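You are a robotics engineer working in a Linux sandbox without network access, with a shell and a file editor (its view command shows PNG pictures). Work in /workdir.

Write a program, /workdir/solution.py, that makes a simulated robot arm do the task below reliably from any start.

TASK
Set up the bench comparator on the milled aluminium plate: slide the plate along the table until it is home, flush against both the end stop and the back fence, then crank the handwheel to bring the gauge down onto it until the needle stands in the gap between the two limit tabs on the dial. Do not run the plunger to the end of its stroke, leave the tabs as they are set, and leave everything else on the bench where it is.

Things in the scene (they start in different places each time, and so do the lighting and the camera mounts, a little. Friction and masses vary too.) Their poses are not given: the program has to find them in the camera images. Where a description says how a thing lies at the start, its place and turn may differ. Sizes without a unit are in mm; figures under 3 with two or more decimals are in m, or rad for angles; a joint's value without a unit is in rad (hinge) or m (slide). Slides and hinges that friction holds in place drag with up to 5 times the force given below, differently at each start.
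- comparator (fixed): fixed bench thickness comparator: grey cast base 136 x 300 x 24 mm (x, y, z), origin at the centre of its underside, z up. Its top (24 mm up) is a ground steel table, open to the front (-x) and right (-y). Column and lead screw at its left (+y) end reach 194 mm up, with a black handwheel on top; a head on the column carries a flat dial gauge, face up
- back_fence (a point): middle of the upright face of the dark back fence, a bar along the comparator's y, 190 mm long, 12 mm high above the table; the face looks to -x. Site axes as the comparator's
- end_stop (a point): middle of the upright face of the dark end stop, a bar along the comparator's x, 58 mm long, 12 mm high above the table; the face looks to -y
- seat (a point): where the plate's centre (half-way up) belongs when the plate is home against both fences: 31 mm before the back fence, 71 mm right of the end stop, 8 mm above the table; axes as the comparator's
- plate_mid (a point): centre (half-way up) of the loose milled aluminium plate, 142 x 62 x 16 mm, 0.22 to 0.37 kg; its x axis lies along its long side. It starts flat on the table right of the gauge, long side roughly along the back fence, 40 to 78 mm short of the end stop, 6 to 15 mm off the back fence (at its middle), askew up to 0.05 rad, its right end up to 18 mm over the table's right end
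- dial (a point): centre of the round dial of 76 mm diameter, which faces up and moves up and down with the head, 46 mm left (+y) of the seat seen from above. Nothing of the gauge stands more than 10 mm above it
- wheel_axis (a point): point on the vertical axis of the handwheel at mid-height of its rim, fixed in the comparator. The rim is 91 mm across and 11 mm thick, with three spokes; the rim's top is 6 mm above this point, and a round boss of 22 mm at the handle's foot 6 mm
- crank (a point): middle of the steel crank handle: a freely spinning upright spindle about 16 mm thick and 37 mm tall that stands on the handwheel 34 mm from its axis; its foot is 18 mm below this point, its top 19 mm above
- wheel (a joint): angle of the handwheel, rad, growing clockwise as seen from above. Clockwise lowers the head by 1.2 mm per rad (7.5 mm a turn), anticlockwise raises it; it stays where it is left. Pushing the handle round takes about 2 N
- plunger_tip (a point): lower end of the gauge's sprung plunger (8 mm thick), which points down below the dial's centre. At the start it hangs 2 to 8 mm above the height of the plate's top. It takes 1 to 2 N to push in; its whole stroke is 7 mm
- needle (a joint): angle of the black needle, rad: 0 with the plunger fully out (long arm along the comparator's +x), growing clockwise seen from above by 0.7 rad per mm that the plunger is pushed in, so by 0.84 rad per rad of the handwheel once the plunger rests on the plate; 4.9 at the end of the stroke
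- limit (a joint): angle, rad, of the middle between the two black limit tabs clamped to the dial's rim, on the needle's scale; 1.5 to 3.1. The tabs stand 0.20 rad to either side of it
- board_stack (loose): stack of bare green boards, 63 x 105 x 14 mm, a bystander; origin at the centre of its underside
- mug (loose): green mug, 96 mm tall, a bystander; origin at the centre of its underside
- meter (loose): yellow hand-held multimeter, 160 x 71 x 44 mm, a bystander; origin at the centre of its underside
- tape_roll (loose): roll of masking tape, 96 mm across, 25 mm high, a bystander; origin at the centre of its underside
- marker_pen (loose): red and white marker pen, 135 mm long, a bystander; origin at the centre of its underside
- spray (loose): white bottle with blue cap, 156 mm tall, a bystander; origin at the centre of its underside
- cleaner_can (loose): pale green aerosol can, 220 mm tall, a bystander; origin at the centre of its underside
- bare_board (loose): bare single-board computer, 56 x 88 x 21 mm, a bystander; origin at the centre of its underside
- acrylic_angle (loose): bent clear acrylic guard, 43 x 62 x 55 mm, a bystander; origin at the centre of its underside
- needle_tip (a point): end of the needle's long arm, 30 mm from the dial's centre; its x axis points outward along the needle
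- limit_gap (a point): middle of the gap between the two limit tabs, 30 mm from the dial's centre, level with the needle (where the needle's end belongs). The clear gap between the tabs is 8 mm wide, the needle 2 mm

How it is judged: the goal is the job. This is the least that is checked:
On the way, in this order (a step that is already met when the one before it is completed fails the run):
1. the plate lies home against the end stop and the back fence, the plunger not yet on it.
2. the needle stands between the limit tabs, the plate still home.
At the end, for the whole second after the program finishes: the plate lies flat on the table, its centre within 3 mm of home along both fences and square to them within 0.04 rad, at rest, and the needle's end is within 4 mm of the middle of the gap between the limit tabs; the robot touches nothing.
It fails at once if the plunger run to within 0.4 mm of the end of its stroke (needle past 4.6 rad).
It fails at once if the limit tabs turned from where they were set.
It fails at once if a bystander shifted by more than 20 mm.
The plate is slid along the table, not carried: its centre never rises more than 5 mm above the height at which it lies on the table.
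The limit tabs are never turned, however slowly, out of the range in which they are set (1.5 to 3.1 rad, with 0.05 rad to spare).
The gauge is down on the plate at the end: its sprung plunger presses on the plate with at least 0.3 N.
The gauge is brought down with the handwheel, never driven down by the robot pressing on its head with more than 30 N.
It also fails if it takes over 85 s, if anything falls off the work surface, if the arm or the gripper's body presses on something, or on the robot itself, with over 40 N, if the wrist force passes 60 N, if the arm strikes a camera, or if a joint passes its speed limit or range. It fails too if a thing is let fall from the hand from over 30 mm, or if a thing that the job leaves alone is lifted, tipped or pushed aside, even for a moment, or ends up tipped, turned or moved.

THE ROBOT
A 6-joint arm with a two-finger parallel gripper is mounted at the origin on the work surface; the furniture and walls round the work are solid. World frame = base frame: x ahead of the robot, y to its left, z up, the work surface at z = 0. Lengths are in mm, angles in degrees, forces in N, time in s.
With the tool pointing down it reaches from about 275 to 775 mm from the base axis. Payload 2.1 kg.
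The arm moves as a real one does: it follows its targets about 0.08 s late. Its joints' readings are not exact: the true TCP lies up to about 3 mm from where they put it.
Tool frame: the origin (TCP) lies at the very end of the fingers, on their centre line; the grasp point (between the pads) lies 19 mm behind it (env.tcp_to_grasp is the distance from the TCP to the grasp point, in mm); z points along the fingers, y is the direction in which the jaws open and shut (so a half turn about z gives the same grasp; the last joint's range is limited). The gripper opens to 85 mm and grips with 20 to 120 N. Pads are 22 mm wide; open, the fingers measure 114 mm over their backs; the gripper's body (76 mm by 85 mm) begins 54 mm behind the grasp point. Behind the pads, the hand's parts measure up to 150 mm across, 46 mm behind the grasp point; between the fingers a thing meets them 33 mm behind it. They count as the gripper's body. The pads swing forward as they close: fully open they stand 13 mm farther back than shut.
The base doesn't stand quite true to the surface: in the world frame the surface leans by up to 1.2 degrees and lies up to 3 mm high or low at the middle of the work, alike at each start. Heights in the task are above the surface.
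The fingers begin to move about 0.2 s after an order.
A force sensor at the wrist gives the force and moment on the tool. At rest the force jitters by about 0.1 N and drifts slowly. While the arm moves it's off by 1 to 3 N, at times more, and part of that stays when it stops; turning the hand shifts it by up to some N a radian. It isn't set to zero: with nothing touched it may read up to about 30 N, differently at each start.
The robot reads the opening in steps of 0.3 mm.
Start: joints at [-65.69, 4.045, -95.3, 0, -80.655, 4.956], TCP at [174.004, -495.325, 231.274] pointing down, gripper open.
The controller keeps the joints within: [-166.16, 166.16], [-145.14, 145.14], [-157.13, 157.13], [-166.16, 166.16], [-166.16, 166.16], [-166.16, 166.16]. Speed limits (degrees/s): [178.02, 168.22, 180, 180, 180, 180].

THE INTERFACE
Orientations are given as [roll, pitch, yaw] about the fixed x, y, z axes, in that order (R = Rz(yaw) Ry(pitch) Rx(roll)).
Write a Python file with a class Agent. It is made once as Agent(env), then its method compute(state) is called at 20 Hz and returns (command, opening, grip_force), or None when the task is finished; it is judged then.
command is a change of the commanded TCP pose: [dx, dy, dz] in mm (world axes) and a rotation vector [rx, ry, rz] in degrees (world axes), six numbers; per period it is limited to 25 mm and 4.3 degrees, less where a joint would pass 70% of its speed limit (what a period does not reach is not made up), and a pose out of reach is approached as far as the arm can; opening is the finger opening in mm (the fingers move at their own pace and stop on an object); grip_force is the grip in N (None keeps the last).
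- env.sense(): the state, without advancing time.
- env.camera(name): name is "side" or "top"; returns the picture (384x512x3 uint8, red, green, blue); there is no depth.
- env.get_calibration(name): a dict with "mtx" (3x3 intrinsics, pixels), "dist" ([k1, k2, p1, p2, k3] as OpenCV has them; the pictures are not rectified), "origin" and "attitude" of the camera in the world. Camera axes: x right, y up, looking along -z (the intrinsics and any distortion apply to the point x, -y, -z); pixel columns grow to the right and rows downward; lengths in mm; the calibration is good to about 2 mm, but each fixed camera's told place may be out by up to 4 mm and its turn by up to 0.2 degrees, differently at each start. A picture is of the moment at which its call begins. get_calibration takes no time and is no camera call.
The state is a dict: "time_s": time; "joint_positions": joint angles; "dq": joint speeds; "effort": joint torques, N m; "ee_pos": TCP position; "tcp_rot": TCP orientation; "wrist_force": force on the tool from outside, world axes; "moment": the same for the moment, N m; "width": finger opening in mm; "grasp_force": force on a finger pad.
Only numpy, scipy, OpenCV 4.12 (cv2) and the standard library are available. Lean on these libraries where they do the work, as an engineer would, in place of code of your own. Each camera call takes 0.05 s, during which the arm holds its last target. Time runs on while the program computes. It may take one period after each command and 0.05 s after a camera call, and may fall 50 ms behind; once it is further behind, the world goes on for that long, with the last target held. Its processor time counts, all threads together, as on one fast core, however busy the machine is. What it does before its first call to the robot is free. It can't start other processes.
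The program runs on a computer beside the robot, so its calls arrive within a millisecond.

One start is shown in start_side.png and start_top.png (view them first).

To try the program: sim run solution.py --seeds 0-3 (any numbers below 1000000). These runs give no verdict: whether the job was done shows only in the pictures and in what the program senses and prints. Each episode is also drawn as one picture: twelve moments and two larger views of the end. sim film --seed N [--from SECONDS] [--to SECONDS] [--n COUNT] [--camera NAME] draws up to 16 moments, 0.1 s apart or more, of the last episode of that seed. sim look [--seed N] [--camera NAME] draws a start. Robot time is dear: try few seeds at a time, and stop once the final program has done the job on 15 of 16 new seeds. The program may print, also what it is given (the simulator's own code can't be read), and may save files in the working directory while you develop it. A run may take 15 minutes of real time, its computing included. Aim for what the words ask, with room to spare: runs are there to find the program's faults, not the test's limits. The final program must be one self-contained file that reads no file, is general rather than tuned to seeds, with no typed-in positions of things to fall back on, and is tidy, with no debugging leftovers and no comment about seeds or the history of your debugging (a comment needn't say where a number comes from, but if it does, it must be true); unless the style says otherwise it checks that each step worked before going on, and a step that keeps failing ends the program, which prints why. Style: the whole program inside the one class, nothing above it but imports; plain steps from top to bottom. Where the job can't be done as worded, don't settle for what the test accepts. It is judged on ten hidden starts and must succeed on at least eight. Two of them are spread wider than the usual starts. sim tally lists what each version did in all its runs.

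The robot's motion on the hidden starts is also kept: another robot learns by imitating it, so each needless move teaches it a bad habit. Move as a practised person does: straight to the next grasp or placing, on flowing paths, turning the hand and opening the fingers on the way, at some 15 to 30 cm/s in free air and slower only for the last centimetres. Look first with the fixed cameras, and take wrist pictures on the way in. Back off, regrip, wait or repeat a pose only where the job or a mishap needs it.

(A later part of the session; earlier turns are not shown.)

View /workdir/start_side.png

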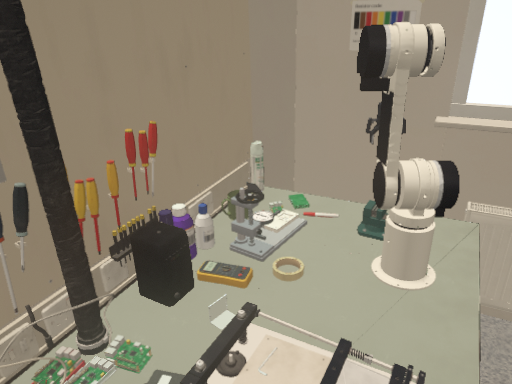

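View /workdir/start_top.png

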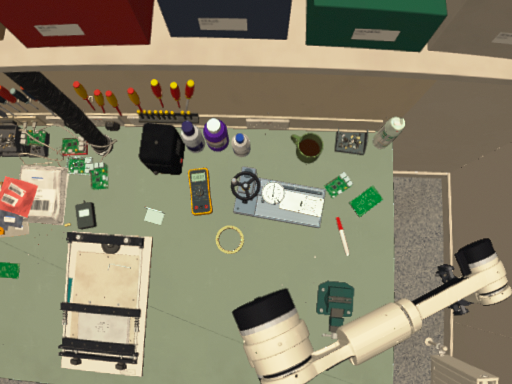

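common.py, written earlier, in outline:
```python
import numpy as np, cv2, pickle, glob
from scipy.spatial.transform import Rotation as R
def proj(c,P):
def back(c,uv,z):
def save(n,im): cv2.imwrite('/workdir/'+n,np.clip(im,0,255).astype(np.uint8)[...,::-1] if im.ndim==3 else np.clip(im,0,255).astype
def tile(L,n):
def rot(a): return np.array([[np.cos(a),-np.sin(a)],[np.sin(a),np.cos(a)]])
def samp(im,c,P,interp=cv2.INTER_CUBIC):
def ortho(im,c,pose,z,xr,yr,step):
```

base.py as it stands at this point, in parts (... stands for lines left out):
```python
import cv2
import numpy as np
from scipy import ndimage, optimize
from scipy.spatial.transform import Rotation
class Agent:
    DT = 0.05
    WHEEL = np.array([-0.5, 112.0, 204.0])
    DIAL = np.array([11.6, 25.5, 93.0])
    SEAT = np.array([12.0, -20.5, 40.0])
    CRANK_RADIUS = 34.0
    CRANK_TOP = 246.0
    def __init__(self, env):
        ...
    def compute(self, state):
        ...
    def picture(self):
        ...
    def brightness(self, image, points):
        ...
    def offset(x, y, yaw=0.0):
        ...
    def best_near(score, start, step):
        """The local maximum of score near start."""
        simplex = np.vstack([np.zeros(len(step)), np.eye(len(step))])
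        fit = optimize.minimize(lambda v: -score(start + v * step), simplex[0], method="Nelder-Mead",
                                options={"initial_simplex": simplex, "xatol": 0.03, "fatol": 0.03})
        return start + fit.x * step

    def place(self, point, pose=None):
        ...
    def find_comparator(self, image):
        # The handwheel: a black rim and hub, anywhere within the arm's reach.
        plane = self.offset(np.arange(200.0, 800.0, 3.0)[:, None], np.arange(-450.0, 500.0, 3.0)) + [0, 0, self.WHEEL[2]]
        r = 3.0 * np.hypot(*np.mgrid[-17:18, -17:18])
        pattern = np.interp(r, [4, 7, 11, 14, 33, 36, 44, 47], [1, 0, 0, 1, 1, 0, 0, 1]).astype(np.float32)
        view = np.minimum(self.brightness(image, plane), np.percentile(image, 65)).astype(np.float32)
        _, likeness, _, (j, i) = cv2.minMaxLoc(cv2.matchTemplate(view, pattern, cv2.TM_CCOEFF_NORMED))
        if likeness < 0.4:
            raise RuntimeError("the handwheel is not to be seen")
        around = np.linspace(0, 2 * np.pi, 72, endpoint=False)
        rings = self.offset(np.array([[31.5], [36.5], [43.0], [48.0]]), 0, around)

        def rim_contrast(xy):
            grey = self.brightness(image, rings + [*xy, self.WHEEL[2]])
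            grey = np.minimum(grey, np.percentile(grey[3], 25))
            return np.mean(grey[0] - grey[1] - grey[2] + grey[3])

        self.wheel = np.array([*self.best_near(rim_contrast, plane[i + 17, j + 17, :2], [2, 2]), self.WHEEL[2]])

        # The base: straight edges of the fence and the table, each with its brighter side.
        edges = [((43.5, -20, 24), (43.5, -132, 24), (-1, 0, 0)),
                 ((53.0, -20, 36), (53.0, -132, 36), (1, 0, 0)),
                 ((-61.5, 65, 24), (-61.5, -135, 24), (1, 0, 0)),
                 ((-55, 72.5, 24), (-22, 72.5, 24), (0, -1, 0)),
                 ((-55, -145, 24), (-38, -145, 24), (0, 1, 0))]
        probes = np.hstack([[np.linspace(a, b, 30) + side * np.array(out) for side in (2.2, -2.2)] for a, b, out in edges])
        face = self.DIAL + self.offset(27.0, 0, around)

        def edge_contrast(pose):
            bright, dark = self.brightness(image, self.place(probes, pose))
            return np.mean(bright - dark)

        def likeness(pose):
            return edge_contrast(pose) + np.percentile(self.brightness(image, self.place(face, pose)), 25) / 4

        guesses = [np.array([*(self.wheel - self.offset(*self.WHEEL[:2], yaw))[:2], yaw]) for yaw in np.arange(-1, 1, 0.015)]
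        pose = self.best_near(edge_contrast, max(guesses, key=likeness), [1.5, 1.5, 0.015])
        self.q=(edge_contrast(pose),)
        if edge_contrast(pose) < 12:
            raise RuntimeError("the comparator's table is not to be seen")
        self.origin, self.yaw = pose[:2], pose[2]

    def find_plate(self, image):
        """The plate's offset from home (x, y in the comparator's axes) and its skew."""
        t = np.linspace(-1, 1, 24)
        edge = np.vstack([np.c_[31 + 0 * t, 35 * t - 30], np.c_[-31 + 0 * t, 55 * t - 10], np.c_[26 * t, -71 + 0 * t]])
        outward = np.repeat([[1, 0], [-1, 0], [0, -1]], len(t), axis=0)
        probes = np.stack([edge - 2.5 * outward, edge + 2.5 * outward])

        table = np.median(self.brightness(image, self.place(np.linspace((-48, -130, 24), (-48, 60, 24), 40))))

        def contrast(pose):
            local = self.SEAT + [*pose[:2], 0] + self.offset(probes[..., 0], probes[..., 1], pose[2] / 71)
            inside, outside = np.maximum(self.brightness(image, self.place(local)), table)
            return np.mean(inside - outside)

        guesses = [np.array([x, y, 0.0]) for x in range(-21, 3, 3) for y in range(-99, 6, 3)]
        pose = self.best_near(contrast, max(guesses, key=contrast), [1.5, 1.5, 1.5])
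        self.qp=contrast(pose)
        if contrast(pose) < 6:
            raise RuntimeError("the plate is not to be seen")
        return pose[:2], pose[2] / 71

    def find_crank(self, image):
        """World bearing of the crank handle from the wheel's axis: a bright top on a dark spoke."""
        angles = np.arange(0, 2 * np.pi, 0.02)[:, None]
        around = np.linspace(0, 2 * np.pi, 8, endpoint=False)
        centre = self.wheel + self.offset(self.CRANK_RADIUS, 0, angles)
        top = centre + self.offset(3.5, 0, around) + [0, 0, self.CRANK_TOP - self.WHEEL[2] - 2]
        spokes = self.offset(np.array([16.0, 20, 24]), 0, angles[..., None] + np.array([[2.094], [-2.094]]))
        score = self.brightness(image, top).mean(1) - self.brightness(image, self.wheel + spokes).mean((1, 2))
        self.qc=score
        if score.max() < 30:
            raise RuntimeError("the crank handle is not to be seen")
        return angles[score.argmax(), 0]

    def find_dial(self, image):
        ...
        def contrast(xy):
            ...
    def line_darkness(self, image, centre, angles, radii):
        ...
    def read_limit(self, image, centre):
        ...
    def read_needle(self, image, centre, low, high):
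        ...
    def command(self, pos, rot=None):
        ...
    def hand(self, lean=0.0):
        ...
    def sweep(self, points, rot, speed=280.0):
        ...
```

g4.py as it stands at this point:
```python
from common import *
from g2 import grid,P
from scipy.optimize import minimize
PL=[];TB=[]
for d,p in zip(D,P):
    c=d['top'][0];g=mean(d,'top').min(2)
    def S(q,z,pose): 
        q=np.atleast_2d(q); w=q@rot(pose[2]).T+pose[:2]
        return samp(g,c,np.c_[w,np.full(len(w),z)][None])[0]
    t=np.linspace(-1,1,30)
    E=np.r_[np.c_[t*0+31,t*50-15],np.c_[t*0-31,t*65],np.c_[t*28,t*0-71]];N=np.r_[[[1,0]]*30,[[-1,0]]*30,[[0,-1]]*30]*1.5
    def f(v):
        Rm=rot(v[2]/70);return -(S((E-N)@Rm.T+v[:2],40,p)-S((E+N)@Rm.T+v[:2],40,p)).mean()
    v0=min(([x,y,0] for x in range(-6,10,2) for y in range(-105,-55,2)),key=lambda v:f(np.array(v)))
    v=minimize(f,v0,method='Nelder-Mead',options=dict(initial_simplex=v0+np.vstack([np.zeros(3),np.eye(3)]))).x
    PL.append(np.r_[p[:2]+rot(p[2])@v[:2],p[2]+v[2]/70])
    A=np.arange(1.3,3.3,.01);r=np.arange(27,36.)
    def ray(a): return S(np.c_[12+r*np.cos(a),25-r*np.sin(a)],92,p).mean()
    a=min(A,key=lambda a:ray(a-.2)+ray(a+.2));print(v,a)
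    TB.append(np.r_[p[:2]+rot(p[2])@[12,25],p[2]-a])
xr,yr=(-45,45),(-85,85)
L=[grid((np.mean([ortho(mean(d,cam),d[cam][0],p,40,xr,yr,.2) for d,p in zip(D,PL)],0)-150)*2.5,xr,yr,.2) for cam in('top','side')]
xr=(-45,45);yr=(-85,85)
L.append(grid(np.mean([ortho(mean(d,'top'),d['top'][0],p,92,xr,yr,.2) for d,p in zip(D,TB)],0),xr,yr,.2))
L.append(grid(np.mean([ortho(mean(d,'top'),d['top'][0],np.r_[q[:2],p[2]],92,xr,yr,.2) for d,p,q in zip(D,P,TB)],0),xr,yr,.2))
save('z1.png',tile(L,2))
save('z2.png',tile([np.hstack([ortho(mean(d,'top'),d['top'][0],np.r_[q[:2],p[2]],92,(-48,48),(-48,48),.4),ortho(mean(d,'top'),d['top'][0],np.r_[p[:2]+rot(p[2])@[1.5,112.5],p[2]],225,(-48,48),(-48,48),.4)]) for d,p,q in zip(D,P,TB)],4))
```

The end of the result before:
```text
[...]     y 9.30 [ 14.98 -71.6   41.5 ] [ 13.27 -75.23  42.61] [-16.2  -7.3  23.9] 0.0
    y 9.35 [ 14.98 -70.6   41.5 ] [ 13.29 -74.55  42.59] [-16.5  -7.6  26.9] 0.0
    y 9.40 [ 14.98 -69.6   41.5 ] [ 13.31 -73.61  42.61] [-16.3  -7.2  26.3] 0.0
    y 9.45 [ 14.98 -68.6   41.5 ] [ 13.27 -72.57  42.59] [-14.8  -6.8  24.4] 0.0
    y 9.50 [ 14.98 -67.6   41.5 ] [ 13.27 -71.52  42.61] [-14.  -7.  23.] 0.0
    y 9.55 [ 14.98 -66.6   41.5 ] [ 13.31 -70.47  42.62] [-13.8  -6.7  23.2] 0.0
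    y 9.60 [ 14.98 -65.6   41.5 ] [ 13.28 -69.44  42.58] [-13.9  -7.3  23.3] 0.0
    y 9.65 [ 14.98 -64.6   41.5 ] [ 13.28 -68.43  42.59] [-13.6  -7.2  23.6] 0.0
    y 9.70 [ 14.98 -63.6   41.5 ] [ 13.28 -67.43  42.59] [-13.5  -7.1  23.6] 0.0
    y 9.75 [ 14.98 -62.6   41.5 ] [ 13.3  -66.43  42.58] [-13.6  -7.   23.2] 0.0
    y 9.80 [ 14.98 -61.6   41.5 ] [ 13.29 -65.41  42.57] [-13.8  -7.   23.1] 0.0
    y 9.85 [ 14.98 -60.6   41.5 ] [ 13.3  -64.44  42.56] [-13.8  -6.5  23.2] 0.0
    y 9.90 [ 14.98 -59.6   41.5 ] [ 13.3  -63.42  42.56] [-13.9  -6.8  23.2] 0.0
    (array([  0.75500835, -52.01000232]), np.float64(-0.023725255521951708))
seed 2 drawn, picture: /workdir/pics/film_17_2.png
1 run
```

```bash
cd /workdir; cat > solution.py <<'E'
import cv2
import numpy as np
from scipy import interpolate, ndimage, optimize
from scipy.spatial.transform import Rotation


class Agent:
    """Drags the plate home under the fingertips, then cranks the gauge down while watching the needle.

    Lengths are in mm, angles in rad, forces in N. All looking is done with the top camera.
    """

    DT = 0.05
    TRIES = 3

    # The comparator's build, in its own frame.
    WHEEL = np.array([-0.5, 112.0, 204.0])  # middle of the handwheel's rim
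    DIAL = np.array([11.6, 25.5, 93.0])  # the needle's pivot, before cranking
    SEAT = np.array([12.0, -20.5, 40.0])  # middle of the plate's top when it is home
    CRANK_RADIUS = 34.0
    CRANK_TOP = 246.0
    FEED = 1.2  # descent of the head per rad of the wheel
    GEAR = 0.84  # turn of the needle per rad of the wheel

    PRESS_AT = -35.0  # along the plate from its middle: keeps the hand clear of the dial
    PRESS = 14.0  # down on the plate while dragging it
    LEAN = np.radians(32)  # of the hand on the crank: keeps the arm out of the camera's view of the dial
    CLEAR = 46.0  # finger opening round the crank handle
    GRIP = 40.0
    YIELD = 0.03  # mm per period for each N of force error

    def __init__(self, env):
        self.env = env
        self.camera = env.get_calibration("top")
        self.state = env.sense()
        self.pos = np.array(self.state["ee_pos"], float)
        self.rot = Rotation.from_euler("xyz", self.state["tcp_rot"], degrees=True)
        self.opening = self.state["width"]
        self.turned = 0.0
        self.steps = self.job()

    def compute(self, state):
        self.state = state
        try:
            return next(self.steps, None)
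        except RuntimeError as trouble:
            print("Stopped:", trouble)
            return None

    # ------------------------------------------------------------------ the job

    def job(self):
        # 1. Find the comparator, the plate, the crank handle and the limit tabs.
        image = self.picture()
        self.find_comparator(image)
        shift, skew = self.find_plate(image)
        bearing = self.find_crank(image)
        self.limits = [self.read_limit(image)]

        # 2. Slide the plate home, and check it from the crank, where the arm no longer hides it.
        for _ in range(self.TRIES):
            yield from self.slide_plate(shift, skew)
            yield from self.reach_crank(bearing)
            shift, skew = self.find_plate(self.picture())
            if self.is_home(shift, skew):
                break
            yield from self.let_go()
        else:
            raise RuntimeError("the plate will not go home")

        # 3. Crank the needle into the gap, let go, and check that it has stayed there.
        for attempt in range(self.TRIES):
            if attempt:
                yield from self.reach_crank(self.find_crank(image))
            if (yield from self.grip_crank()):
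                yield from self.crank(bearing - self.turned)
            yield from self.let_go()
            image = self.picture()
            needle = self.read_needle(image, -0.3, 4.6)
            if needle is not None and abs(needle - np.median(self.limits)) < 0.08:
                break
            bearing = self.find_crank(image) + self.turned
        else:
            raise RuntimeError("the needle could not be set between the tabs")
        if not self.is_home(*self.find_plate(image)):
            raise RuntimeError("the plate has left its seat")

    @staticmethod
    def is_home(shift, skew):
        return np.abs(shift).max() < 2.5 and abs(skew) < 0.035

    def slide_plate(self, shift, skew):
        """Presses the shut fingertips on the plate and drags it into the corner of the fences."""
        spot = self.place(self.SEAT + [*shift, 0] + self.offset(0, self.PRESS_AT, skew))
        self.opening = 0.0
        level = [0, 0, self.pos[2] - spot[2]]
        yield from self.sweep([(self.pos + spot + level) / 2, spot + level, spot + [0, 0, 10]], self.hand(skew), 14.0)

        yield self.command(self.pos - [0, 0, 0.6])
        self.tare()
        while self.force()[2] < 5.0:
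            if self.pos[2] < spot[2] - 12:
                raise RuntimeError("the fingers did not meet the plate")
            yield self.command(self.pos - [0, 0, 0.6])

        # Over to the back fence and along it, turned so that the leading corner meets the fence first.
        count = int((0.6 + abs(shift[1]) / 65) / self.DT)
        u = np.linspace(0, 1, count + 1)
        across, along = self.ease(u / 0.75), self.ease(u)
        stroke = np.diff(np.c_[across * (-shift[0] - 1.0), along * min(-shift[1], max(-shift[1] - 2.0, 0)), 0 * u], axis=0)
        push = np.array([7.0, 9.0, -self.PRESS])
        for step, done in zip(stroke, across[1:]):
            error = push + self.force()
            give = self.YIELD * np.array([error[0] if done > 0.8 else min(error[0], 0), min(error[1] + 5, 0), error[2]])
            yield self.command(self.pos + self.to_world(step + give), self.hand(skew - (skew + 0.01) * done))

        # Ease it in until both fences push back.
        start, seated = self.pos, 0
        while seated < 3 and np.linalg.norm(self.pos - start) < 10.0:
            error = push + self.force()
            seated = seated + 1 if error[:2].max() < 1.0 else 0
            yield self.command(self.pos + self.to_world(np.clip(error * [0.06, 0.08, self.YIELD], -0.5, 0.5)))

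    def reach_crank(self, bearing):
        """Arcs over the wheel and lowers the open fingers on either side of the handle."""
        hand = self.hand(lean=self.LEAN)
        hold = self.wheel + self.offset(self.CRANK_RADIUS, 0, bearing)
        hold[2] = self.CRANK_TOP - 11.0
        goal = hold + hand.apply([0, 0, 10.0])
        over = goal[2] + 90.0
        if self.pos[2] < self.WHEEL[2]:
            yield self.command(self.pos + [0, 0, 1.5])
            yield self.command(self.pos + [0, 0, 3.0])
            path = [[*self.pos[:2], over - 40], [*self.pos[:2], over + 30], [*goal[:2], over + 30], [*goal[:2], over], goal]
        else:
            path = [[*goal[:2], self.pos[2]], goal]
        self.opening = self.CLEAR
        yield from self.sweep(path, hand, 10.0, 60.0)

    def grip_crank(self):
        """Shuts the fingers on the handle, letting it centre the hand. Tells whether it is held."""
        self.opening = 0.0
        yield self.command(self.pos)
        yield self.command(self.pos)
        self.tare()
        for _ in range(40):
            if self.state["grasp_force"] > self.GRIP / 2:
                break
            yield self.command(self.pos + self.to_world(self.YIELD * self.force() * [1, 0, 0]))
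        return 10.0 < self.state["width"] < 22.0

    def crank(self, bearing):
        """Carries the handle round, giving way to radial force, until the needle is in the gap."""
        centre = self.pos - self.offset(self.CRANK_RADIUS, 0, bearing)
        first = self.turned
        ordered = first
        speed, needle, seen_at, settled = 0.0, 0.0, None, 0
        touch_downs = []  # estimates of the wheel angle at which the needle leaves zero
        for period in range(500):
            arm = self.state["ee_pos"] - centre
            behind = np.arctan2(arm[1], arm[0]) - (bearing - (ordered - first))
            self.turned = ordered - (behind + np.pi) % (2 * np.pi) + np.pi

            if period % 4 == 0:
                image = self.picture()
                if seen_at is None:
                    reading = self.read_needle(image, -0.3, 4.6)
                else:
                    swing = self.GEAR * (self.turned - seen_at)
                    reading = self.read_needle(image, needle + min(swing, 0) - 0.3, needle + max(swing, 0) + 0.3)
                if reading is not None:
                    needle, seen_at = reading, self.turned
                    if needle > 0.25:
                        touch_downs.append(self.turned - needle / self.GEAR)
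                    if needle < np.median(self.limits) - 0.6:
                        self.limits.append(self.read_limit(image))
                if seen_at is None or self.turned - seen_at > 1.5 or (self.turned > 10.0 and not touch_downs):
                    return

            touch_down = np.mean(touch_downs[-5:]) if touch_downs else seen_at
            goal = touch_down + np.median(self.limits) / self.GEAR
            settled = settled + 1 if abs(goal - self.turned) < 0.025 else 0
            if settled >= 2:
                return

            # The arm stands still during a picture, so the steps on either side of one are longer.
            dt = self.DT * (1.5 if period % 4 in (0, 3) else 1.0)
            left = goal - self.turned - 0.1 * speed
            speed = min(speed + 5.0 * dt, 2.2, np.sign(left) * min(np.sqrt(4.0 * abs(left)), 4.0 * abs(left)))
            ordered += speed * dt

            force = self.to_world(self.force())
            if np.linalg.norm(force) > 40.0:
                return
            outward = self.offset(1.0, 0, np.arctan2(arm[1], arm[0]))
            centre = centre + self.YIELD * (outward * (force @ outward) + [0, 0, force[2] / 2])
            yield self.command(centre + self.offset(self.CRANK_RADIUS, 0, bearing - (ordered - first)))

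    def let_go(self):
        self.opening = self.CLEAR
        for _ in range(30):
            if self.state["width"] > 26.0:
                break
            yield self.command(self.pos)
        yield from self.sweep([self.pos + [0, 0, 55]], self.rot, 0.0)

    # ------------------------------------------------------------------ moving

    def command(self, pos, rot=None):
        rot = self.rot if rot is None else rot
        step = np.r_[pos - self.pos, (rot * self.rot.inv()).as_rotvec(degrees=True)]
        self.pos, self.rot = np.array(pos), rot
        return step, self.opening, self.GRIP

    def sweep(self, points, rot, end_speed, speed=0.0):
        """Follows the Bezier curve with these control points, turning the hand on the way."""
        curve = interpolate.BPoly(np.array([self.pos, *points])[:, None], [0, 1])(np.linspace(0, 1, 200))
        way = np.r_[0, np.cumsum(np.linalg.norm(np.diff(curve, axis=0), axis=1))]
        along = interpolate.interp1d(way, curve, axis=0)
        start, turn = self.rot, (rot * self.rot.inv()).as_rotvec()
        gone, accel = 0.0, 600.0
        while gone < way[-1]:
            braking = np.sqrt(end_speed ** 2 + (accel * self.DT) ** 2 / 4 + 2 * accel * (way[-1] - gone)) - accel * self.DT / 2
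            speed = min(speed + accel * self.DT, 280.0, max(braking, 5.0))
            gone = min(gone + speed * self.DT, way[-1])
            share = self.ease((gone / way[-1] - 0.1) / 0.8)
            yield self.command(along(gone), Rotation.from_rotvec(share * turn) * start)

    @staticmethod
    def ease(u):
        u = np.clip(u, 0, 1)
        return u * u * (3 - 2 * u)

    def hand(self, turn=0.0, lean=0.0):
        """Fingers down, jaws across the comparator, the wrist leaning towards its +y."""
        return Rotation.from_euler("xyz", [np.pi, -lean, self.yaw + turn - np.pi / 2])

    def tare(self):
        self.zero = np.array(self.state["wrist_force"])

    def force(self):
        """Force on the tool since the last tare, in the comparator's axes."""
        return Rotation.from_euler("z", -self.yaw).apply(self.state["wrist_force"] - self.zero)

    def to_world(self, vector):
        return Rotation.from_euler("z", self.yaw).apply(vector)

    @staticmethod
    def offset(x, y, yaw=0.0):
        """Level vectors for offsets x, y in a frame turned by yaw (all three broadcast)."""
        x, y, yaw = np.broadcast_arrays(x, y, yaw)
        c, s = np.cos(yaw), np.sin(yaw)
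        return np.stack([c * x - s * y, s * x + c * y, np.zeros(x.shape)], -1)

    def place(self, points, pose=None):
        """World position of points given in the comparator's frame."""
        x, y, yaw = (*self.origin, self.yaw) if pose is None else pose
        return self.offset(points[..., 0], points[..., 1], yaw) + points * [0, 0, 1] + [x, y, 0]

    # ------------------------------------------------------------------ seeing

    def picture(self):
        return cv2.cvtColor(self.env.camera("top"), cv2.COLOR_RGB2GRAY).astype(np.float32)

    def brightness(self, image, points):
        """Grey levels of the picture at world points (any shape ending in 3)."""
        cam = self.camera
        axes = Rotation.from_euler("xyz", cam["attitude"], degrees=True).as_matrix() * [1, -1, -1]
        seen = (points.reshape(-1, 3) - cam["origin"]) @ axes
        pixels = cv2.projectPoints(seen, np.zeros(3), np.zeros(3), cam["mtx"], cam["dist"])[0][:, 0]
        return ndimage.map_coordinates(image, pixels.T[::-1], order=1, mode="nearest").reshape(points.shape[:-1])

    @staticmethod
    def best_near(score, start, step):
        """The local maximum of score near start."""
        simplex = np.vstack([np.zeros(len(step)), np.eye(len(step))])
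        fit = optimize.minimize(lambda v: -score(start + v * step), simplex[0], method="Nelder-Mead",
                                options={"initial_simplex": simplex, "xatol": 0.03, "fatol": 0.03})
        return start + fit.x * step

    def find_comparator(self, image):
        """Sets the handwheel's centre and the comparator's origin and yaw."""
        # The handwheel: a black rim and hub, anywhere before the arm.
        plane = self.offset(np.arange(200.0, 800.0, 3.0)[:, None], np.arange(-450.0, 500.0, 3.0)) + [0, 0, self.WHEEL[2]]
        radius = 3.0 * np.hypot(*np.mgrid[-17:18, -17:18])
        pattern = np.interp(radius, [4, 7, 11, 14, 33, 36, 44, 47], [1, 0, 0, 1, 1, 0, 0, 1]).astype(np.float32)
        view = np.minimum(self.brightness(image, plane), np.percentile(image, 65)).astype(np.float32)
        _, match, _, (column, row) = cv2.minMaxLoc(cv2.matchTemplate(view, pattern, cv2.TM_CCOEFF_NORMED))
        if match < 0.4:
            raise RuntimeError("the handwheel is not to be seen")
        around = np.linspace(0, 2 * np.pi, 72, endpoint=False)
        rings = self.offset(np.array([[31.5], [36.5], [43.0], [48.0]]), 0, around)

        def rim_contrast(xy):
            grey = self.brightness(image, rings + [*xy, self.WHEEL[2]])
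            grey = np.minimum(grey, np.percentile(grey[3], 25))
            return np.mean(grey[0] - grey[1] - grey[2] + grey[3])

        self.wheel = np.r_[self.best_near(rim_contrast, plane[row + 17, column + 17, :2], [2, 2]), self.WHEEL[2]]

        # The base: straight edges of the fence and the table (two ends and the brighter side), and the white dial.
        edges = [((43.5, -20, 24), (43.5, -132, 24), (-1, 0, 0)),
                 ((53.0, -20, 36), (53.0, -132, 36), (1, 0, 0)),
                 ((-61.5, 65, 24), (-61.5, -135, 24), (1, 0, 0)),
                 ((-55, 72.5, 24), (-22, 72.5, 24), (0, -1, 0)),
                 ((-55, -145, 24), (-38, -145, 24), (0, 1, 0))]
        probes = np.hstack([[np.linspace(a, b, 30) + gap * np.array(side) for gap in (2.2, -2.2)] for a, b, side in edges])
        face = self.DIAL + self.offset(27.0, 0, around)

        def edge_contrast(pose):
            bright, dark = self.brightness(image, self.place(probes, pose))
            return np.mean(bright - dark)

        def likeness(pose):
            return edge_contrast(pose) + np.percentile(self.brightness(image, self.place(face, pose)), 25) / 4

        guesses = [np.r_[(self.wheel - self.offset(*self.WHEEL[:2], yaw))[:2], yaw] for yaw in np.arange(-1, 1, 0.015)]
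        pose = self.best_near(edge_contrast, max(guesses, key=likeness), [1.5, 1.5, 0.015])
        if edge_contrast(pose) < 12:
            raise RuntimeError("the comparator's table is not to be seen")
        self.origin, self.yaw = pose[:2], pose[2]

    def find_plate(self, image):
        """The plate's shift from home, in the comparator's axes, and its skew."""
        edge = np.vstack([np.linspace((31, -66), (31, 0), 30), np.linspace((-31, -66), (-31, 10), 30),
                          np.linspace((-26, -71), (26, -71), 30)])
        outward = np.repeat([[1, 0], [-1, 0], [0, -1]], 30, axis=0)
        probes = np.stack([edge - 2.2 * outward, edge + 2.2 * outward])
        table = np.median(self.brightness(image, self.place(np.linspace((-48, -130, 24), (-48, 60, 24), 40))))

        def contrast(pose):
            local = self.SEAT + [*pose[:2], 0] + self.offset(probes[..., 0], probes[..., 1], pose[2])
            inside, outside = np.maximum(self.brightness(image, self.place(local)), table)
            return np.mean(inside - outside)

        guesses = [np.array([x, y, 0.0]) for x in range(-21, 3, 3) for y in range(-99, 6, 3)]
        pose = self.best_near(contrast, max(guesses, key=contrast), [1.5, 1.5, 0.02])
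        if contrast(pose) < 6:
            raise RuntimeError("the plate is not to be seen")
        return pose[:2], pose[2]

    def find_crank(self, image):
        """World bearing of the crank handle from the wheel's axis: a bright top in line with a dark spoke."""
        bearings = np.arange(0, 2 * np.pi, 0.02)[:, None]
        top = self.offset(self.CRANK_RADIUS, 0, bearings) + self.offset(3.5, 0, np.arange(8) * np.pi / 4)
        top += [*self.wheel[:2], self.CRANK_TOP - 2.0]
        thirds = np.array([[1], [-1]]) * 2 * np.pi / 3
        spokes = self.wheel + self.offset(np.array([16.0, 20.0, 24.0]), 0, bearings[..., None] + thirds)
        score = self.brightness(image, top).mean(1) - self.brightness(image, spokes).mean((1, 2))
        if score.max() < 30:
            raise RuntimeError("the crank handle is not to be seen")
        return bearings[score.argmax(), 0]

    def ray_darkness(self, image, angles, radii):
        """How much darker than its two sides each ray on the dial is, at angles on the needle's scale."""
        pivot = self.place(self.DIAL) - [0, 0, self.FEED * self.turned]
        rays = self.offset(radii, np.array([[-4.0], [0.0], [4.0]]), self.yaw - angles[:, None, None])
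        grey = self.brightness(image, pivot + rays).mean(2)
        return ndimage.gaussian_filter1d((grey[:, 0] + grey[:, 2]) / 2 - grey[:, 1], 3)

    def read_limit(self, image):
        angles = np.arange(1.1, 3.5, 0.01)
        dark = self.ray_darkness(image, angles, np.arange(27.0, 34.0))
        return angles[20 + np.argmax(dark[:-40] + dark[40:])]

    def read_needle(self, image, low, high):
        """The needle's angle between low and high, or None if it does not show there."""
        angles = np.arange(low, high, 0.01)
        dark = self.ray_darkness(image, angles, np.r_[-12:-4:1.5, 5:25:1.5])
        return angles[dark.argmax()] if dark.max() > 12 else None
E
cat > dbg_tail.py <<'E'


_A=Agent
class Agent(_A):
    def __init__(s,env):
        s.L=[];s.I=[];s.E=[];s.zero=np.zeros(3);super().__init__(env)
    def picture(s):
        im=s.env.camera("top");s.I.append((s.state['time_s'],s.turned,im))
        return cv2.cvtColor(im, cv2.COLOR_RGB2GRAY).astype(np.float32)
    def ev(s,n,v):
        s.E.append((s.state['time_s'],n,v,s.turned));return v
    def find_plate(s,*a): return s.ev('plate',super().find_plate(*a))
    def find_crank(s,*a): return s.ev('crank',super().find_crank(*a))
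    def read_limit(s,*a): return s.ev('limit',super().read_limit(*a))
    def read_needle(s,*a): return s.ev('needle',super().read_needle(*a))
    def compute(s,st):
        r=super().compute(st)
        g=s.steps;n=[]
        while g is not None and r is not None: n.append(g.__name__);g=g.gi_yieldfrom
        s.L.append(dict(st,cmd=s.pos.copy(),zero=s.zero.copy(),ph='/'.join(n[1:]),turned=s.turned))
        if r is None:
            import pickle,time
            tag='%d_%d'%tuple(s.origin.round())
            pickle.dump(dict(L=s.L,I=s.I,E=s.E,origin=s.origin,yaw=s.yaw,wheel=s.wheel,cam=s.camera,side=(s.env.get_calibration('side'),s.env.camera('side')),limits=s.limits),open('runs/%d.pkl'%time.time_ns(),'wb'))
            pl=[np.round([*e[2][0],e[2][1]],3).tolist() for e in s.E if e[1]=='plate']
            print(tag,'yaw %.2f'%s.yaw,pl,'limit %.3f sd %.3f'%(np.median(s.limits),np.std(s.limits)),'needle',[e[2] for e in s.E if e[1]=='needle'][-1:],'turned %.2f'%s.turned)
        return r
E
cat > show.py <<'E'
from common import *
import sys
np.set_printoptions(precision=1,suppress=True,linewidth=200)
f=sorted(glob.glob('runs/*.pkl'))[int(sys.argv[1])];r=pickle.load(open(f,'rb'))
Rm=R.from_euler('z',-r['yaw']);o=np.r_[r['origin'],0]
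for l in r['L']:
    if len(sys.argv)>2 and not any(k in l['ph'] for k in sys.argv[2].split(',')): continue
    if 'sweep' in l['ph'] and len(sys.argv)<4: continue
    print('%.2f'%l['time_s'],l['ph'],Rm.apply(l['cmd']-o),Rm.apply(l['ee_pos']-o),Rm.apply(l['wrist_force']-l['zero']),'w%.1f g%.0f t%.3f'%(l['width'],l['grasp_force'],l['turned']))
for e in r['E']:
    if e[1]=='needle' and e[2] is not None: print('%.2f needle %.2f turned %.3f w0 %.3f'%(e[0],e[2],e[3],e[3]-e[2]/.84))
print(np.round(r['limits'],2).tolist())
E
mkdir -p runs; cat solution.py dbg_tail.py > dbg.py; sim run dbg.py --seeds 2; python3 show.py -1
```

```text
seed 2: ran (16.17 s, 0.07 s of it while the program computed)
  peaks (forces smoothed over 0.04 s; joint_speed as a share of its limit): {'wrist_N': 21.2, 'joint_speed': 0.28}
  printed:
    462_-71 yaw 0.00 [[-14.17, -66.339, 0.032], [0.327, -2.005, -0.03], [0.314, -2.102, -0.03]] limit 1.930 sd 0.009 needle [np.float64(1.920000000000002)] turned 9.45
seed 2 drawn, picture: /workdir/pics/film_18_2.png
1 run
2.38 slide_plate [  -1.1 -121.8   49.4] [  -1.  -120.9   53.1] [ -1.4  -7.3 -27.8] w0.0 g0 t0.000
2.42 slide_plate [  -1.1 -121.8   48.8] [  -1.  -121.    51.1] [0. 0. 0.] w0.0 g0 t0.000
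2.48 slide_plate [  -1.1 -121.8   48.2] [  -0.9 -121.3   50.4] [-0.1 -0.8 -0.2] w0.0 g0 t0.000
2.52 slide_plate [  -1.1 -121.8   47.6] [  -0.5 -121.6   50.2] [ 0.1 -0.8  0.1] w0.0 g0 t0.000
2.58 slide_plate [  -1.1 -121.8   47. ] [  -0.3 -121.8   50. ] [ 0.2 -0.5  0.5] w0.0 g0 t0.000
2.62 slide_plate [  -1.1 -121.8   46.4] [  -0.3 -121.9   49.5] [ 0.1 -0.8  0.3] w0.0 g0 t0.000
2.67 slide_plate [  -1.1 -121.8   45.8] [  -0.4 -122.    48.8] [-0.2 -0.6 -0.1] w0.0 g0 t0.000
2.73 slide_plate [  -1.1 -121.8   45.2] [  -0.6 -122.    47.9] [ 0.6 -0.3 -0.2] w0.0 g0 t0.000
2.77 slide_plate [  -1.1 -121.8   44.6] [  -0.7 -122.    47.1] [ 0.3 -0.1 -0.3] w0.0 g0 t0.000
2.83 slide_plate [  -1.1 -121.8   44. ] [  -0.8 -122.    46.3] [-0.3 -0.8 -0.3] w0.0 g0 t0.000
2.88 slide_plate [  -1.1 -121.8   43.4] [  -0.9 -122.    45.6] [-0.  -0.5 -0. ] w0.0 g0 t0.000
2.92 slide_plate [  -1.1 -121.8   42.8] [  -0.9 -122.    44.9] [-0.  -0.2 -0.1] w0.0 g0 t0.000
2.98 slide_plate [  -1.1 -121.8   42.2] [  -0.9 -122.    44.2] [ 0.3 -0.8  0.2] w0.0 g0 t0.000
3.02 slide_plate [  -1.1 -121.8   41.6] [  -0.9 -122.    43.6] [ 0.3 -0.9  0. ] w0.0 g0 t0.000
3.08 slide_plate [  -1.1 -121.8   41. ] [  -1. -122.   43.] [ 0.1 -0.7  0.4] w0.0 g0 t0.000
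3.12 slide_plate [  -1.  -121.6   41.3] [  -0.9 -122.1   42.8] [-2.2  3.5 23.2] w0.0 g12 t0.000
3.17 slide_plate [  -0.8 -121.1   41.5] [  -0.8 -122.2   42.8] [-2.8  2.4 21.6] w0.0 g11 t0.000
3.23 slide_plate [  -0.5 -120.2   41.7] [  -0.7 -122.2   42.8] [-2.8  2.2 21.1] w0.0 g11 t0.000
3.27 slide_plate [  -0.1 -119.1   41.9] [  -0.7 -122.2   42.8] [-3.7  0.4 19.9] w0.0 g10 t0.000
3.33 slide_plate [   0.4 -117.6   41.9] [  -0.6 -122.1   42.8] [-1.7 -3.7 15.1] w0.0 g7 t0.000
3.38 slide_plate [   1.  -115.9   41.9] [  -0.1 -121.4   42.9] [-1.2 -3.3 14. ] w0.0 g7 t0.000
3.42 slide_plate [   1.6 -113.9   41.9] [   0.4 -120.1   42.9] [-1.  -3.2 11.6] w0.0 g6 t0.000
3.48 slide_plate [   2.3 -111.8   41.7] [   1.  -118.6   42.9] [-1.2 -2.8 10.1] w0.0 g5 t0.000
3.52 slide_plate [   3.1 -109.4   41.7] [   1.7 -116.8   42.8] [-0.4 -2.9 12.2] w0.0 g6 t0.000
3.58 slide_plate [   3.9 -106.9   41.7] [   2.4 -114.7   42.8] [-0.3 -2.9 13.1] w0.0 g6 t0.000
3.62 slide_plate [   4.7 -104.2   41.6] [   3.2 -112.5   42.8] [-1.  -4.1 12.9] w0.0 g6 t0.000
3.67 slide_plate [   5.5 -101.5   41.6] [   4.1 -110.    42.8] [-1.2 -4.4 13.5] w0.0 g6 t0.000
3.73 slide_plate [  6.3 -98.6  41.6] [   4.9 -107.4   42.8] [-1.2 -3.8 13.5] w0.0 g7 t0.000
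3.77 slide_plate [  7.1 -95.7  41.6] [   5.7 -104.7   42.8] [-1.5 -2.5 13.3] w0.0 g7 t0.000
3.83 slide_plate [  7.9 -92.7  41.6] [   6.6 -101.9   42.8] [-0.7 -3.1 13.5] w0.0 g7 t0.000
3.88 slide_plate [  8.7 -89.7  41.6] [  7.4 -98.9  42.8] [-1.  -2.7 14. ] w0.0 g7 t0.000
3.92 slide_plate [  9.4 -86.6  41.5] [  8.2 -95.9  42.8] [-0.4 -2.6 13.7] w0.0 g7 t0.000
3.98 slide_plate [ 10.2 -83.7  41.5] [  9.  -92.9  42.8] [-0.5 -2.8 13. ] w0.0 g6 t0.000
4.03 slide_plate [ 11.  -80.7  41.5] [  9.8 -89.9  42.7] [ 0.1 -3.5 12.4] w0.0 g6 t0.000
4.08 slide_plate [ 11.8 -77.8  41.4] [ 10.5 -86.9  42.7] [ 0.3 -3.7 12.2] w0.0 g6 t0.000
4.12 slide_plate [ 12.3 -75.1  41.4] [ 11.3 -83.9  42.7] [-1.4 -3.7 13.5] w0.0 g7 t0.000
4.17 slide_plate [ 12.8 -72.4  41.4] [ 12.2 -81.   42.7] [-2.2 -3.1 14.1] w0.0 g7 t0.000
4.22 slide_plate [ 13.  -69.9  41.5] [ 12.8 -78.2  42.7] [-6.5 -5.1 17.5] w0.0 g9 t0.000
4.28 slide_plate [ 13.  -67.5  41.7] [ 12.8 -75.8  42.7] [-7.4 -5.9 20.2] w0.0 g10 t0.000
4.33 slide_plate [ 13.  -65.4  41.8] [ 12.8 -73.3  42.6] [-7.7 -6.2 18.9] w0.0 g10 t0.000
4.38 slide_plate [ 13.  -63.4  41.9] [ 12.8 -70.9  42.6] [-7.9 -5.3 15.9] w0.0 g8 t0.000
4.42 slide_plate [ 13.1 -61.7  41.8] [ 12.8 -68.5  42.6] [-4.4 -3.8 11.2] w-0.0 g6 t0.000
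4.47 slide_plate [ 13.2 -60.2  41.7] [ 12.8 -66.4  42.6] [-4.2 -3.  11.1] w-0.0 g5 t0.000
4.53 slide_plate [ 13.2 -59.1  41.7] [ 12.8 -64.5  42.6] [-4.6 -3.6 11.8] w-0.0 g6 t0.000
4.58 slide_plate [ 13.3 -58.2  41.6] [ 12.8 -62.9  42.6] [-4.7 -3.9 13.2] w-0.0 g7 t0.000
4.62 slide_plate [ 13.3 -57.7  41.7] [ 12.8 -61.6  42.6] [-6.5 -5.3 15.5] w0.0 g8 t0.000
4.67 slide_plate [ 13.3 -57.5  41.8] [ 12.9 -60.6  42.6] [-7.5 -5.3 16.6] w0.0 g8 t0.000
4.72 slide_plate [ 13.3 -57.2  41.8] [ 12.9 -59.9  42.6] [-7.3 -5.4 16. ] w0.0 g8 t0.000
4.78 slide_plate [ 13.3 -56.9  41.8] [ 12.8 -59.5  42.6] [-6.2 -4.9 14. ] w0.0 g7 t0.000
4.83 slide_plate [ 13.4 -56.5  41.8] [ 12.8 -59.3  42.6] [-5.4 -4.3 12.8] w-0.0 g6 t0.000
4.88 slide_plate [ 13.5 -56.2  41.8] [ 12.8 -59.   42.6] [-5.4 -4.8 13.1] w-0.0 g7 t0.000
4.92 slide_plate [ 13.5 -55.9  41.8] [ 12.8 -58.7  42.6] [-7.6 -5.4 14.9] w0.0 g8 t0.000
4.97 slide_plate [ 13.4 -55.6  41.9] [ 12.9 -58.4  42.5] [-8.7 -5.8 16.2] w0.0 g8 t0.000
5.03 slide_plate [ 13.3 -55.4  41.9] [ 12.9 -58.2  42.5] [-8.3 -5.8 16. ] w0.0 g8 t0.000
5.08 slide_plate [ 13.3 -55.   41.9] [ 12.8 -57.8  42.6] [-6.3 -4.8 13.6] w-0.0 g7 t0.000
5.12 slide_plate [ 13.5 -54.6  41.8] [ 12.8 -57.6  42.6] [-4.5 -4.4 11. ] w-0.0 g6 t0.000
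5.17 slide_plate [ 13.6 -54.3  41.7] [ 12.8 -57.2  42.6] [-4.7 -4.2 11.3] w-0.0 g6 t0.000
5.22 slide_plate [ 13.6 -53.9  41.7] [ 12.9 -56.9  42.6] [-7.  -4.9 13.2] w-0.0 g7 t0.000
5.28 slide_plate [ 13.5 -53.8  41.7] [ 12.9 -56.6  42.6] [-8.8 -7.4 15.3] w0.0 g8 t0.000
5.33 slide_plate [ 13.5 -53.8  41.8] [ 12.9 -56.5  42.6] [-7.9 -9.5 14.5] w-0.0 g7 t0.000
5.38 slide_plate [ 13.5 -53.9  41.8] [ 12.9 -56.5  42.6] [-6.6 -9.8 13.6] w-0.0 g7 t0.000
5.42 slide_plate [ 13.6 -54.   41.7] [ 12.9 -56.5  42.6] [-6.  -9.6 12.6] w-0.0 g6 t0.000
5.47 slide_plate [ 13.6 -54.   41.7] [ 12.9 -56.5  42.6] [-5.9 -9.7 12.7] w-0.0 g6 t0.000
5.53 slide_plate [ 13.7 -54.1  41.6] [ 12.9 -56.5  42.5] [-6.1 -9.7 12.7] w-0.0 g6 t0.000
5.58 slide_plate [ 13.7 -54.1  41.6] [ 12.9 -56.5  42.6] [-6.1 -9.6 12.7] w-0.0 g6 t0.000
5.62 slide_plate [ 13.8 -54.2  41.6] [ 12.9 -56.5  42.6] [-6.2 -9.6 12.8] w-0.0 g6 t0.000
5.67 reach_crank [ 13.8 -54.2  43.1] [ 12.9 -56.5  42.6] [-6.3 -9.6 12.9] w-0.0 g6 t0.000
5.72 reach_crank [ 13.8 -54.2  46.1] [ 12.9 -56.5  42.6] [-6.3 -9.5 13. ] w-0.0 g6 t0.000
7.83 grip_crank [-23.3 130.7 226.5] [-23.2 130.5 229.1] [-0.6 -1.   0.4] w45.9 g0 t0.000
7.92 grip_crank [-23.3 130.7 226.5] [-23.1 130.4 227.5] [ 0.1 -0.4  0.7] w45.9 g0 t0.000
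7.97 grip_crank [-23.3 130.7 226.5] [-23.1 130.5 227.4] [0. 0. 0.] w45.9 g0 t0.000
8.03 grip_crank [-23.3 130.7 226.5] [-23.  130.5 227.4] [ 0.1  0.  -0.1] w45.9 g0 t0.000
8.07 grip_crank [-23.3 130.7 226.5] [-23.  130.5 227.4] [-0.   0.1 -0. ] w45.9 g0 t0.000
8.12 grip_crank [-23.3 130.7 226.5] [-23.  130.5 227.4] [ 0.3  0.1 -0.1] w40.0 g0 t0.000
8.18 grip_crank [-23.3 130.7 226.5] [-23.  130.5 227.4] [ 0.1 -0.1 -0.3] w32.8 g0 t0.000
8.22 grip_crank [-23.5 130.7 226.5] [-23.2 130.5 227.4] [-9.6 -0.1  5. ] w25.3 g5 t0.000
8.28 grip_crank [-23.6 130.7 226.5] [-23.4 130.4 227.4] [-3.  -0.1  3.2] w17.7 g1 t0.000
8.32 crank [-23.  131.5 226.7] [-23.2 130.6 227.4] [-3.1  4.8 10.4] w14.8 g45 t0.006
8.43 crank [-22.3 132.3 226.8] [-23.2 130.6 227.4] [-2.3  3.4  7.6] w14.8 g45 t0.006
8.47 crank [-21.2 133.2 226.9] [-23.2 130.7 227.5] [-2.4  0.3  6.3] w14.8 g45 t0.009
8.53 crank [-18.5 135.  226.9] [-22.8 131.1 227.5] [-0.4 -2.7  2.9] w14.8 g44 t0.026
8.57 crank [-14.8 136.8 226.9] [-21.8 131.8 227.5] [ 0.5 -6.  -0. ] w14.8 g44 t0.062
8.68 crank [-11.7 137.8 227. ] [-18.3 133.6 227.5] [ 1.6 -7.8  3.8] w14.8 g44 t0.179
8.72 crank [ -8.  138.5 226.9] [-16.5 134.5 227.6] [  3.3 -14.2  -3.2] w14.8 g43 t0.241
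8.78 crank [ -2.3 138.9 226.9] [-13.6 135.5 227.6] [  1.6 -16.8  -2.6] w14.8 g43 t0.333
8.82 crank [  3.5 138.3 226.9] [-10.2 136.2 227.6] [ -0.9 -15.5   0.6] w14.8 g43 t0.435
8.93 crank [  7.2 137.5 227. ] [ -3.1 136.6 227.5] [ -3.  -10.6   9. ] w14.8 g44 t0.650
8.97 crank [ 10.8 136.1 227.1] [ -0.2 136.4 227.7] [ -4.8 -14.6   3.3] w14.8 g44 t0.741
9.03 crank [ 15.9 133.4 227.1] [  3.5 135.8 227.7] [ -6.8 -14.5   3.2] w14.8 g44 t0.855
9.07 crank [ 20.5 130.  227.2] [  7.3 134.6 227.7] [ -7.8 -12.4   5.7] w14.8 g44 t0.977
9.18 crank [ 23.2 127.3 227.4] [ 14.1 131.2 227.7] [-8.3 -8.8  9.7] w14.8 g45 t1.212
9.22 crank [ 25.6 124.2 227.5] [ 16.5 129.5 227.7] [-10.4  -9.5   5.7] w14.8 g44 t1.306
9.28 crank [ 28.6 119.3 227.5] [ 19.3 127.  227.8] [-11.6  -8.6   6.4] w14.8 g44 t1.423
9.32 crank [ 30.7 114.  227.7] [ 22.  124.1 227.8] [-11.9  -6.1   8.3] w14.8 g45 t1.546
9.43 crank [ 31.6 110.3 227.8] [ 26.1 117.8 227.9] [-12.7  -3.2   9.7] w14.8 g45 t1.782
9.47 crank [ 32.  106.4 228. ] [ 27.4 115.1 227.9] [-14.4  -2.7   9.3] w14.8 g45 t1.876
9.53 crank [ 31.9 100.7 228.1] [ 28.6 111.6 227.9] [-16.4  -2.2   8.4] w14.8 g45 t1.991
9.57 crank [ 30.9  95.  228.2] [ 29.4 107.8 227.9] [-15.2  -0.4   9.7] w14.8 g45 t2.111
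9.68 crank [ 29.6  91.4 228.3] [ 29.7 100.5 228. ] [-13.6   3.1   7.2] w14.8 g45 t2.336
9.72 crank [ 28.   87.9 228.5] [ 29.5  97.7 228. ] [-13.1   4.3   8.8] w14.8 g45 t2.423
9.78 crank [ 25.   83.  228.6] [ 28.7  94.  228. ] [-11.6   4.8   8.1] w14.8 g45 t2.539
9.82 crank [ 21.4  78.6 228.7] [ 27.6  90.4 228. ] [-8.4  5.6  5.8] w14.8 g45 t2.652
9.93 crank [ 18.5  76.1 228.7] [ 24.3  84.  228.2] [-4.8  4.7 -1.4] w14.8 g44 t2.868
9.97 crank [ 15.5  73.8 228.7] [ 22.7  81.7 228.1] [-3.   6.1  3.4] w14.8 g45 t2.953
10.03 crank [ 10.5  71.1 228.8] [ 20.   78.6 228.1] [-2.2  6.6  3.2] w14.8 g45 t3.073
10.07 crank [  5.3  69.1 228.8] [ 17.1  76.  228.2] [0.3 3.8 1.1] w14.8 g45 t3.189
10.18 crank [  1.6  68.3 228.6] [ 10.5  71.8 228.3] [ 0.9  3.1 -9.9] w14.8 g43 t3.425
10.22 crank [ -2.1  67.9 228.6] [  7.7  70.5 228.2] [ 1.3  3.9 -3.3] w14.8 g44 t3.518
10.28 crank [ -7.8  68.2 228.5] [  4.   69.2 228.1] [ 0.7  7.4 -2.1] w14.8 g45 t3.633
10.32 crank [-13.3  69.3 228.4] [  0.3  68.5 228.1] [ 3.   6.  -6.7] w14.8 g44 t3.744
10.43 crank [-16.9  70.5 228.3] [ -7.4  68.4 228.2] [  2.3   1.9 -12.3] w14.8 g43 t3.970
10.47 crank [-20.3  72.2 228.1] [-10.5  68.7 228.1] [ 3.4  3.  -9.6] w14.8 g43 t4.063
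10.53 crank [-25.   75.3 228. ] [-14.4  69.6 228.1] [ 4.3  4.1 -7.8] w14.8 g44 t4.179
10.57 crank [-29.1  79.1 227.8] [-18.2  71.1 228.1] [  4.1   1.7 -10.2] w14.8 g43 t4.300
10.68 crank [-31.5  82.  227.6] [-25.1  75.2 228.1] [  2.8  -0.7 -14.5] w14.8 g43 t4.534
10.72 crank [-33.6  85.1 227.5] [-27.5  77.2 228. ] [  3.4  -0.1 -11.6] w14.8 g43 t4.627
10.78 crank [-36.   90.2 227.3] [-30.2  79.9 227.9] [  3.3  -1.1 -10.2] w14.8 g43 t4.738
10.82 crank [-37.7  95.5 227.2] [-32.6  83.1 227.9] [ 2.3 -2.7 -9.7] w14.8 g43 t4.855
10.93 crank [-38.3  99.2 227. ] [-36.2  90.  227.8] [ 0.6 -2.5 -7.8] w14.8 g43 t5.082
10.97 crank [-38.4 103.  226.9] [-37.2  92.9 227.8] [ 2.7 -2.  -7.2] w14.8 g43 t5.170
11.03 crank [-37.8 108.6 226.8] [-38.1  96.7 227.8] [ 1.9 -2.3 -7.5] w14.8 g43 t5.284
11.07 crank [-36.4 114.  226.7] [-38.5 100.7 227.7] [ 1.7 -3.1 -7.3] w14.8 g43 t5.403
11.18 crank [-35.  117.4 226.7] [-38.  108.4 227.6] [-1.4 -1.7 -2.5] w14.8 g44 t5.629
11.22 crank [-33.2 120.7 226.6] [-37.3 111.4 227.6] [-1.1 -3.2 -2.9] w14.8 g44 t5.717
11.28 crank [-29.9 125.2 226.6] [-36.  115.2 227.6] [-2.4 -1.3 -2. ] w14.8 g44 t5.836
11.32 crank [-25.9 129.2 226.6] [-34.2 118.9 227.6] [-3.9 -2.  -1.8] w14.8 g44 t5.957
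11.43 crank [-23.  131.4 226.7] [-29.6 125.2 227.4] [-2.8  0.9  7.4] w14.8 g45 t6.191
11.47 crank [-19.7 133.3 226.7] [-27.5 127.3 227.5] [-3.5 -1.2  2.5] w14.8 g44 t6.278
11.53 crank [-14.5 135.4 226.7] [-24.4 129.9 227.6] [-1.4 -2.4 -1.1] w14.8 g44 t6.399
11.57 crank [ -9.  136.5 226.7] [-21.  132.1 227.5] [-1.  -3.8  1.7] w14.8 g44 t6.520
11.68 crank [ -5.3 136.7 226.9] [-14.  135.1 227.4] [-1.9 -3.3  9.9] w14.8 g45 t6.744
11.72 crank [ -1.5 136.4 226.9] [-11.2 135.8 227.6] [-1.8 -5.1  3.8] w14.8 g44 t6.831
11.78 crank [  4.1 135.3 227. ] [ -7.6 136.3 227.6] [-2.1 -5.5  2.5] w14.8 g44 t6.938
11.82 crank [  9.3 133.4 227. ] [ -3.6 136.4 227.6] [-3.3 -3.5  5.2] w14.8 g44 t7.055
11.93 crank [ 12.7 131.7 227.2] [  4.2 135.2 227.6] [-2.2  0.6 11.1] w14.8 g45 t7.289
11.97 crank [ 15.8 129.6 227.3] [  7.2 134.3 227.7] [-3.3 -1.   5.8] w14.8 g45 t7.380
12.03 crank [ 20.  125.8 227.4] [ 10.6 132.8 227.7] [-3.9 -1.1  4.1] w14.8 g45 t7.490
12.07 crank [ 23.5 121.4 227.4] [ 14.1 130.8 227.8] [-3.6  0.5  5.3] w14.8 g45 t7.608
12.18 crank [ 25.4 118.2 227.6] [ 20.  125.9 227.8] [-2.3  1.3  7.2] w14.8 g45 t7.834
12.22 crank [ 26.9 114.9 227.6] [ 22.1 123.6 227.9] [-2.5  0.   6. ] w14.8 g45 t7.924
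12.28 crank [ 28.5 109.8 227.7] [ 24.3 120.5 227.9] [-3.1  0.1  5.4] w14.8 g45 t8.036
12.32 crank [ 29.2 104.7 227.8] [ 26.2 117.  227.9] [-3.2  2.1  5.7] w14.8 g45 t8.151
12.43 crank [ 29.2 101.7 227.9] [ 28.6 110.2 228. ] [-4.7  2.1  5.2] w14.8 g45 t8.363
12.47 crank [ 28.9  98.7 228. ] [ 29.2 107.3 228. ] [-5.1  1.4  6.9] w14.8 g45 t8.447
12.53 crank [ 28.2  94.7 228.1] [ 29.5 104.  228. ] [-3.6  1.4  5.3] w14.8 g45 t8.545
12.57 crank [ 27.   90.9 228.1] [ 29.5 100.9 228.1] [-2.4  2.9  3.8] w14.8 g45 t8.635
12.68 crank [ 26.2  88.8 228.1] [ 28.7  95.3 228.2] [-0.8  2.4  0.5] w14.8 g44 t8.797
12.72 crank [ 25.3  86.9 228.2] [ 28.2  93.2 228.1] [0.6 2.6 2.4] w14.8 g44 t8.861
12.78 crank [ 23.9  84.3 228.2] [ 27.3  90.5 228.2] [1.5 3.  1. ] w14.8 g44 t8.941
12.82 crank [ 22.5  82.1 228.2] [ 26.3  88.2 228.2] [ 2.2  2.8 -0.1] w14.8 g44 t9.016
12.93 crank [ 21.9  81.2 228.1] [ 24.2  84.4 228.3] [ 2.8  0.7 -5.1] w14.8 g44 t9.143
12.97 crank [ 21.3  80.3 228.1] [ 23.4  83.1 228.2] [ 2.7  1.1 -3.3] w14.8 g44 t9.187
13.03 crank [ 20.6  79.5 228. ] [ 22.4  81.7 228.2] [ 1.9  1.2 -2.8] w14.8 g44 t9.238
13.07 crank [ 19.9  78.7 228. ] [ 21.6  80.7 228.2] [ 2.1  1.2 -3.2] w14.8 g44 t9.276
13.18 crank [ 19.6  78.4 227.9] [ 20.5  79.4 228.3] [ 1.7  1.1 -4.3] w14.8 g44 t9.324
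13.22 crank [ 19.3  78.1 227.9] [ 20.2  79.  228.2] [ 1.1  2.  -2.8] w14.8 g44 t9.339
13.28 crank [ 19.   77.8 227.8] [ 19.8  78.6 228.2] [ 0.8  2.7 -2. ] w14.8 g44 t9.358
13.32 crank [ 18.6  77.4 227.8] [ 19.5  78.2 228.2] [ 0.7  2.6 -2.1] w14.8 g44 t9.371
13.43 crank [ 18.4  77.3 227.8] [ 19.   77.8 228.2] [ 0.6  2.1 -2.3] w14.8 g44 t9.390
13.47 crank [ 18.1  77.2 227.7] [ 18.8  77.6 228.2] [ 0.7  2.6 -1.4] w14.8 g44 t9.398
13.53 crank [ 17.9  77.  227.7] [ 18.5  77.3 228.2] [ 0.5  2.6 -1.2] w14.8 g44 t9.410
13.57 crank [ 17.6  76.8 227.7] [ 18.3  77.1 228.2] [ 0.4  2.3 -1.6] w14.8 g44 t9.419
13.68 crank [ 17.5  76.8 227.7] [ 18.   76.8 228.2] [ 0.9  2.2 -1.6] w14.8 g44 t9.431
13.72 crank [ 17.4  76.7 227.7] [ 17.9  76.7 228.2] [ 0.6  2.4 -1.1] w14.8 g44 t9.436
13.78 crank [ 17.3  76.6 227.6] [ 17.7  76.6 228.2] [ 1.   2.4 -0.7] w14.8 g44 t9.442
13.82 let_go [ 17.3  76.6 227.6] [ 17.6  76.5 228.2] [ 1.   1.7 -0.9] w14.8 g44 t9.446
13.93 let_go [ 17.3  76.6 227.6] [ 17.4  76.4 228.2] [ 1.4  1.9 -0.8] w14.8 g44 t9.446
13.97 let_go [ 17.3  76.6 227.6] [ 17.4  76.4 228.2] [ 1.3  1.7 -0.9] w14.8 g44 t9.446
14.03 let_go [ 17.3  76.6 227.6] [ 17.4  76.4 228.2] [ 1.2  1.8 -0.8] w14.8 g44 t9.446
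14.07 let_go [ 17.3  76.6 227.6] [ 17.4  76.4 228.2] [ 1.2  1.7 -0.7] w14.8 g44 t9.446
14.12 let_go [ 17.3  76.6 227.6] [ 17.4  76.3 228.2] [ 0.3  0.1 -0.4] w20.7 g0 t9.446
14.78  [ 17.3  76.6 282.6] [ 17.7  76.4 283. ] [-0.3  0.4  0.5] w45.9 g0 t9.446
8.32 needle 0.07 turned 0.006 w0 -0.078
8.57 needle 0.07 turned 0.062 w0 -0.022
8.82 needle 0.07 turned 0.435 w0 0.351
9.07 needle 0.07 turned 0.977 w0 0.893
9.32 needle 0.07 turned 1.546 w0 1.463
9.57 needle 0.07 turned 2.111 w0 2.028
9.82 needle 0.07 turned 2.652 w0 2.569
10.07 needle 0.08 turned 3.189 w0 3.094
10.32 needle 0.08 turned 3.744 w0 3.649
10.57 needle 0.08 turned 4.300 w0 4.205
10.82 needle 0.08 turned 4.855 w0 4.759
11.07 needle 0.08 turned 5.403 w0 5.308
11.32 needle 0.08 turned 5.957 w0 5.862
11.57 needle 0.08 turned 6.520 w0 6.424
11.82 needle 0.09 turned 7.055 w0 6.948
12.07 needle 0.49 turned 7.608 w0 7.024
12.32 needle 0.88 turned 8.151 w0 7.103
12.57 needle 1.25 turned 8.635 w0 7.147
12.82 needle 1.56 turned 9.016 w0 7.158
13.07 needle 1.75 turned 9.276 w0 7.193
13.32 needle 1.86 turned 9.371 w0 7.157
13.57 needle 1.89 turned 9.419 w0 7.169
13.82 needle 1.91 turned 9.446 w0 7.172
14.78 needle 1.92 turned 9.446 w0 7.160
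[1.94, 1.94, 1.94, 1.94, 1.93, 1.93, 1.93, 1.93, 1.93, 1.92, 1.93, 1.92, 1.92, 1.92, 1.92, 1.91, 1.91, 1.92, 1.93]
```

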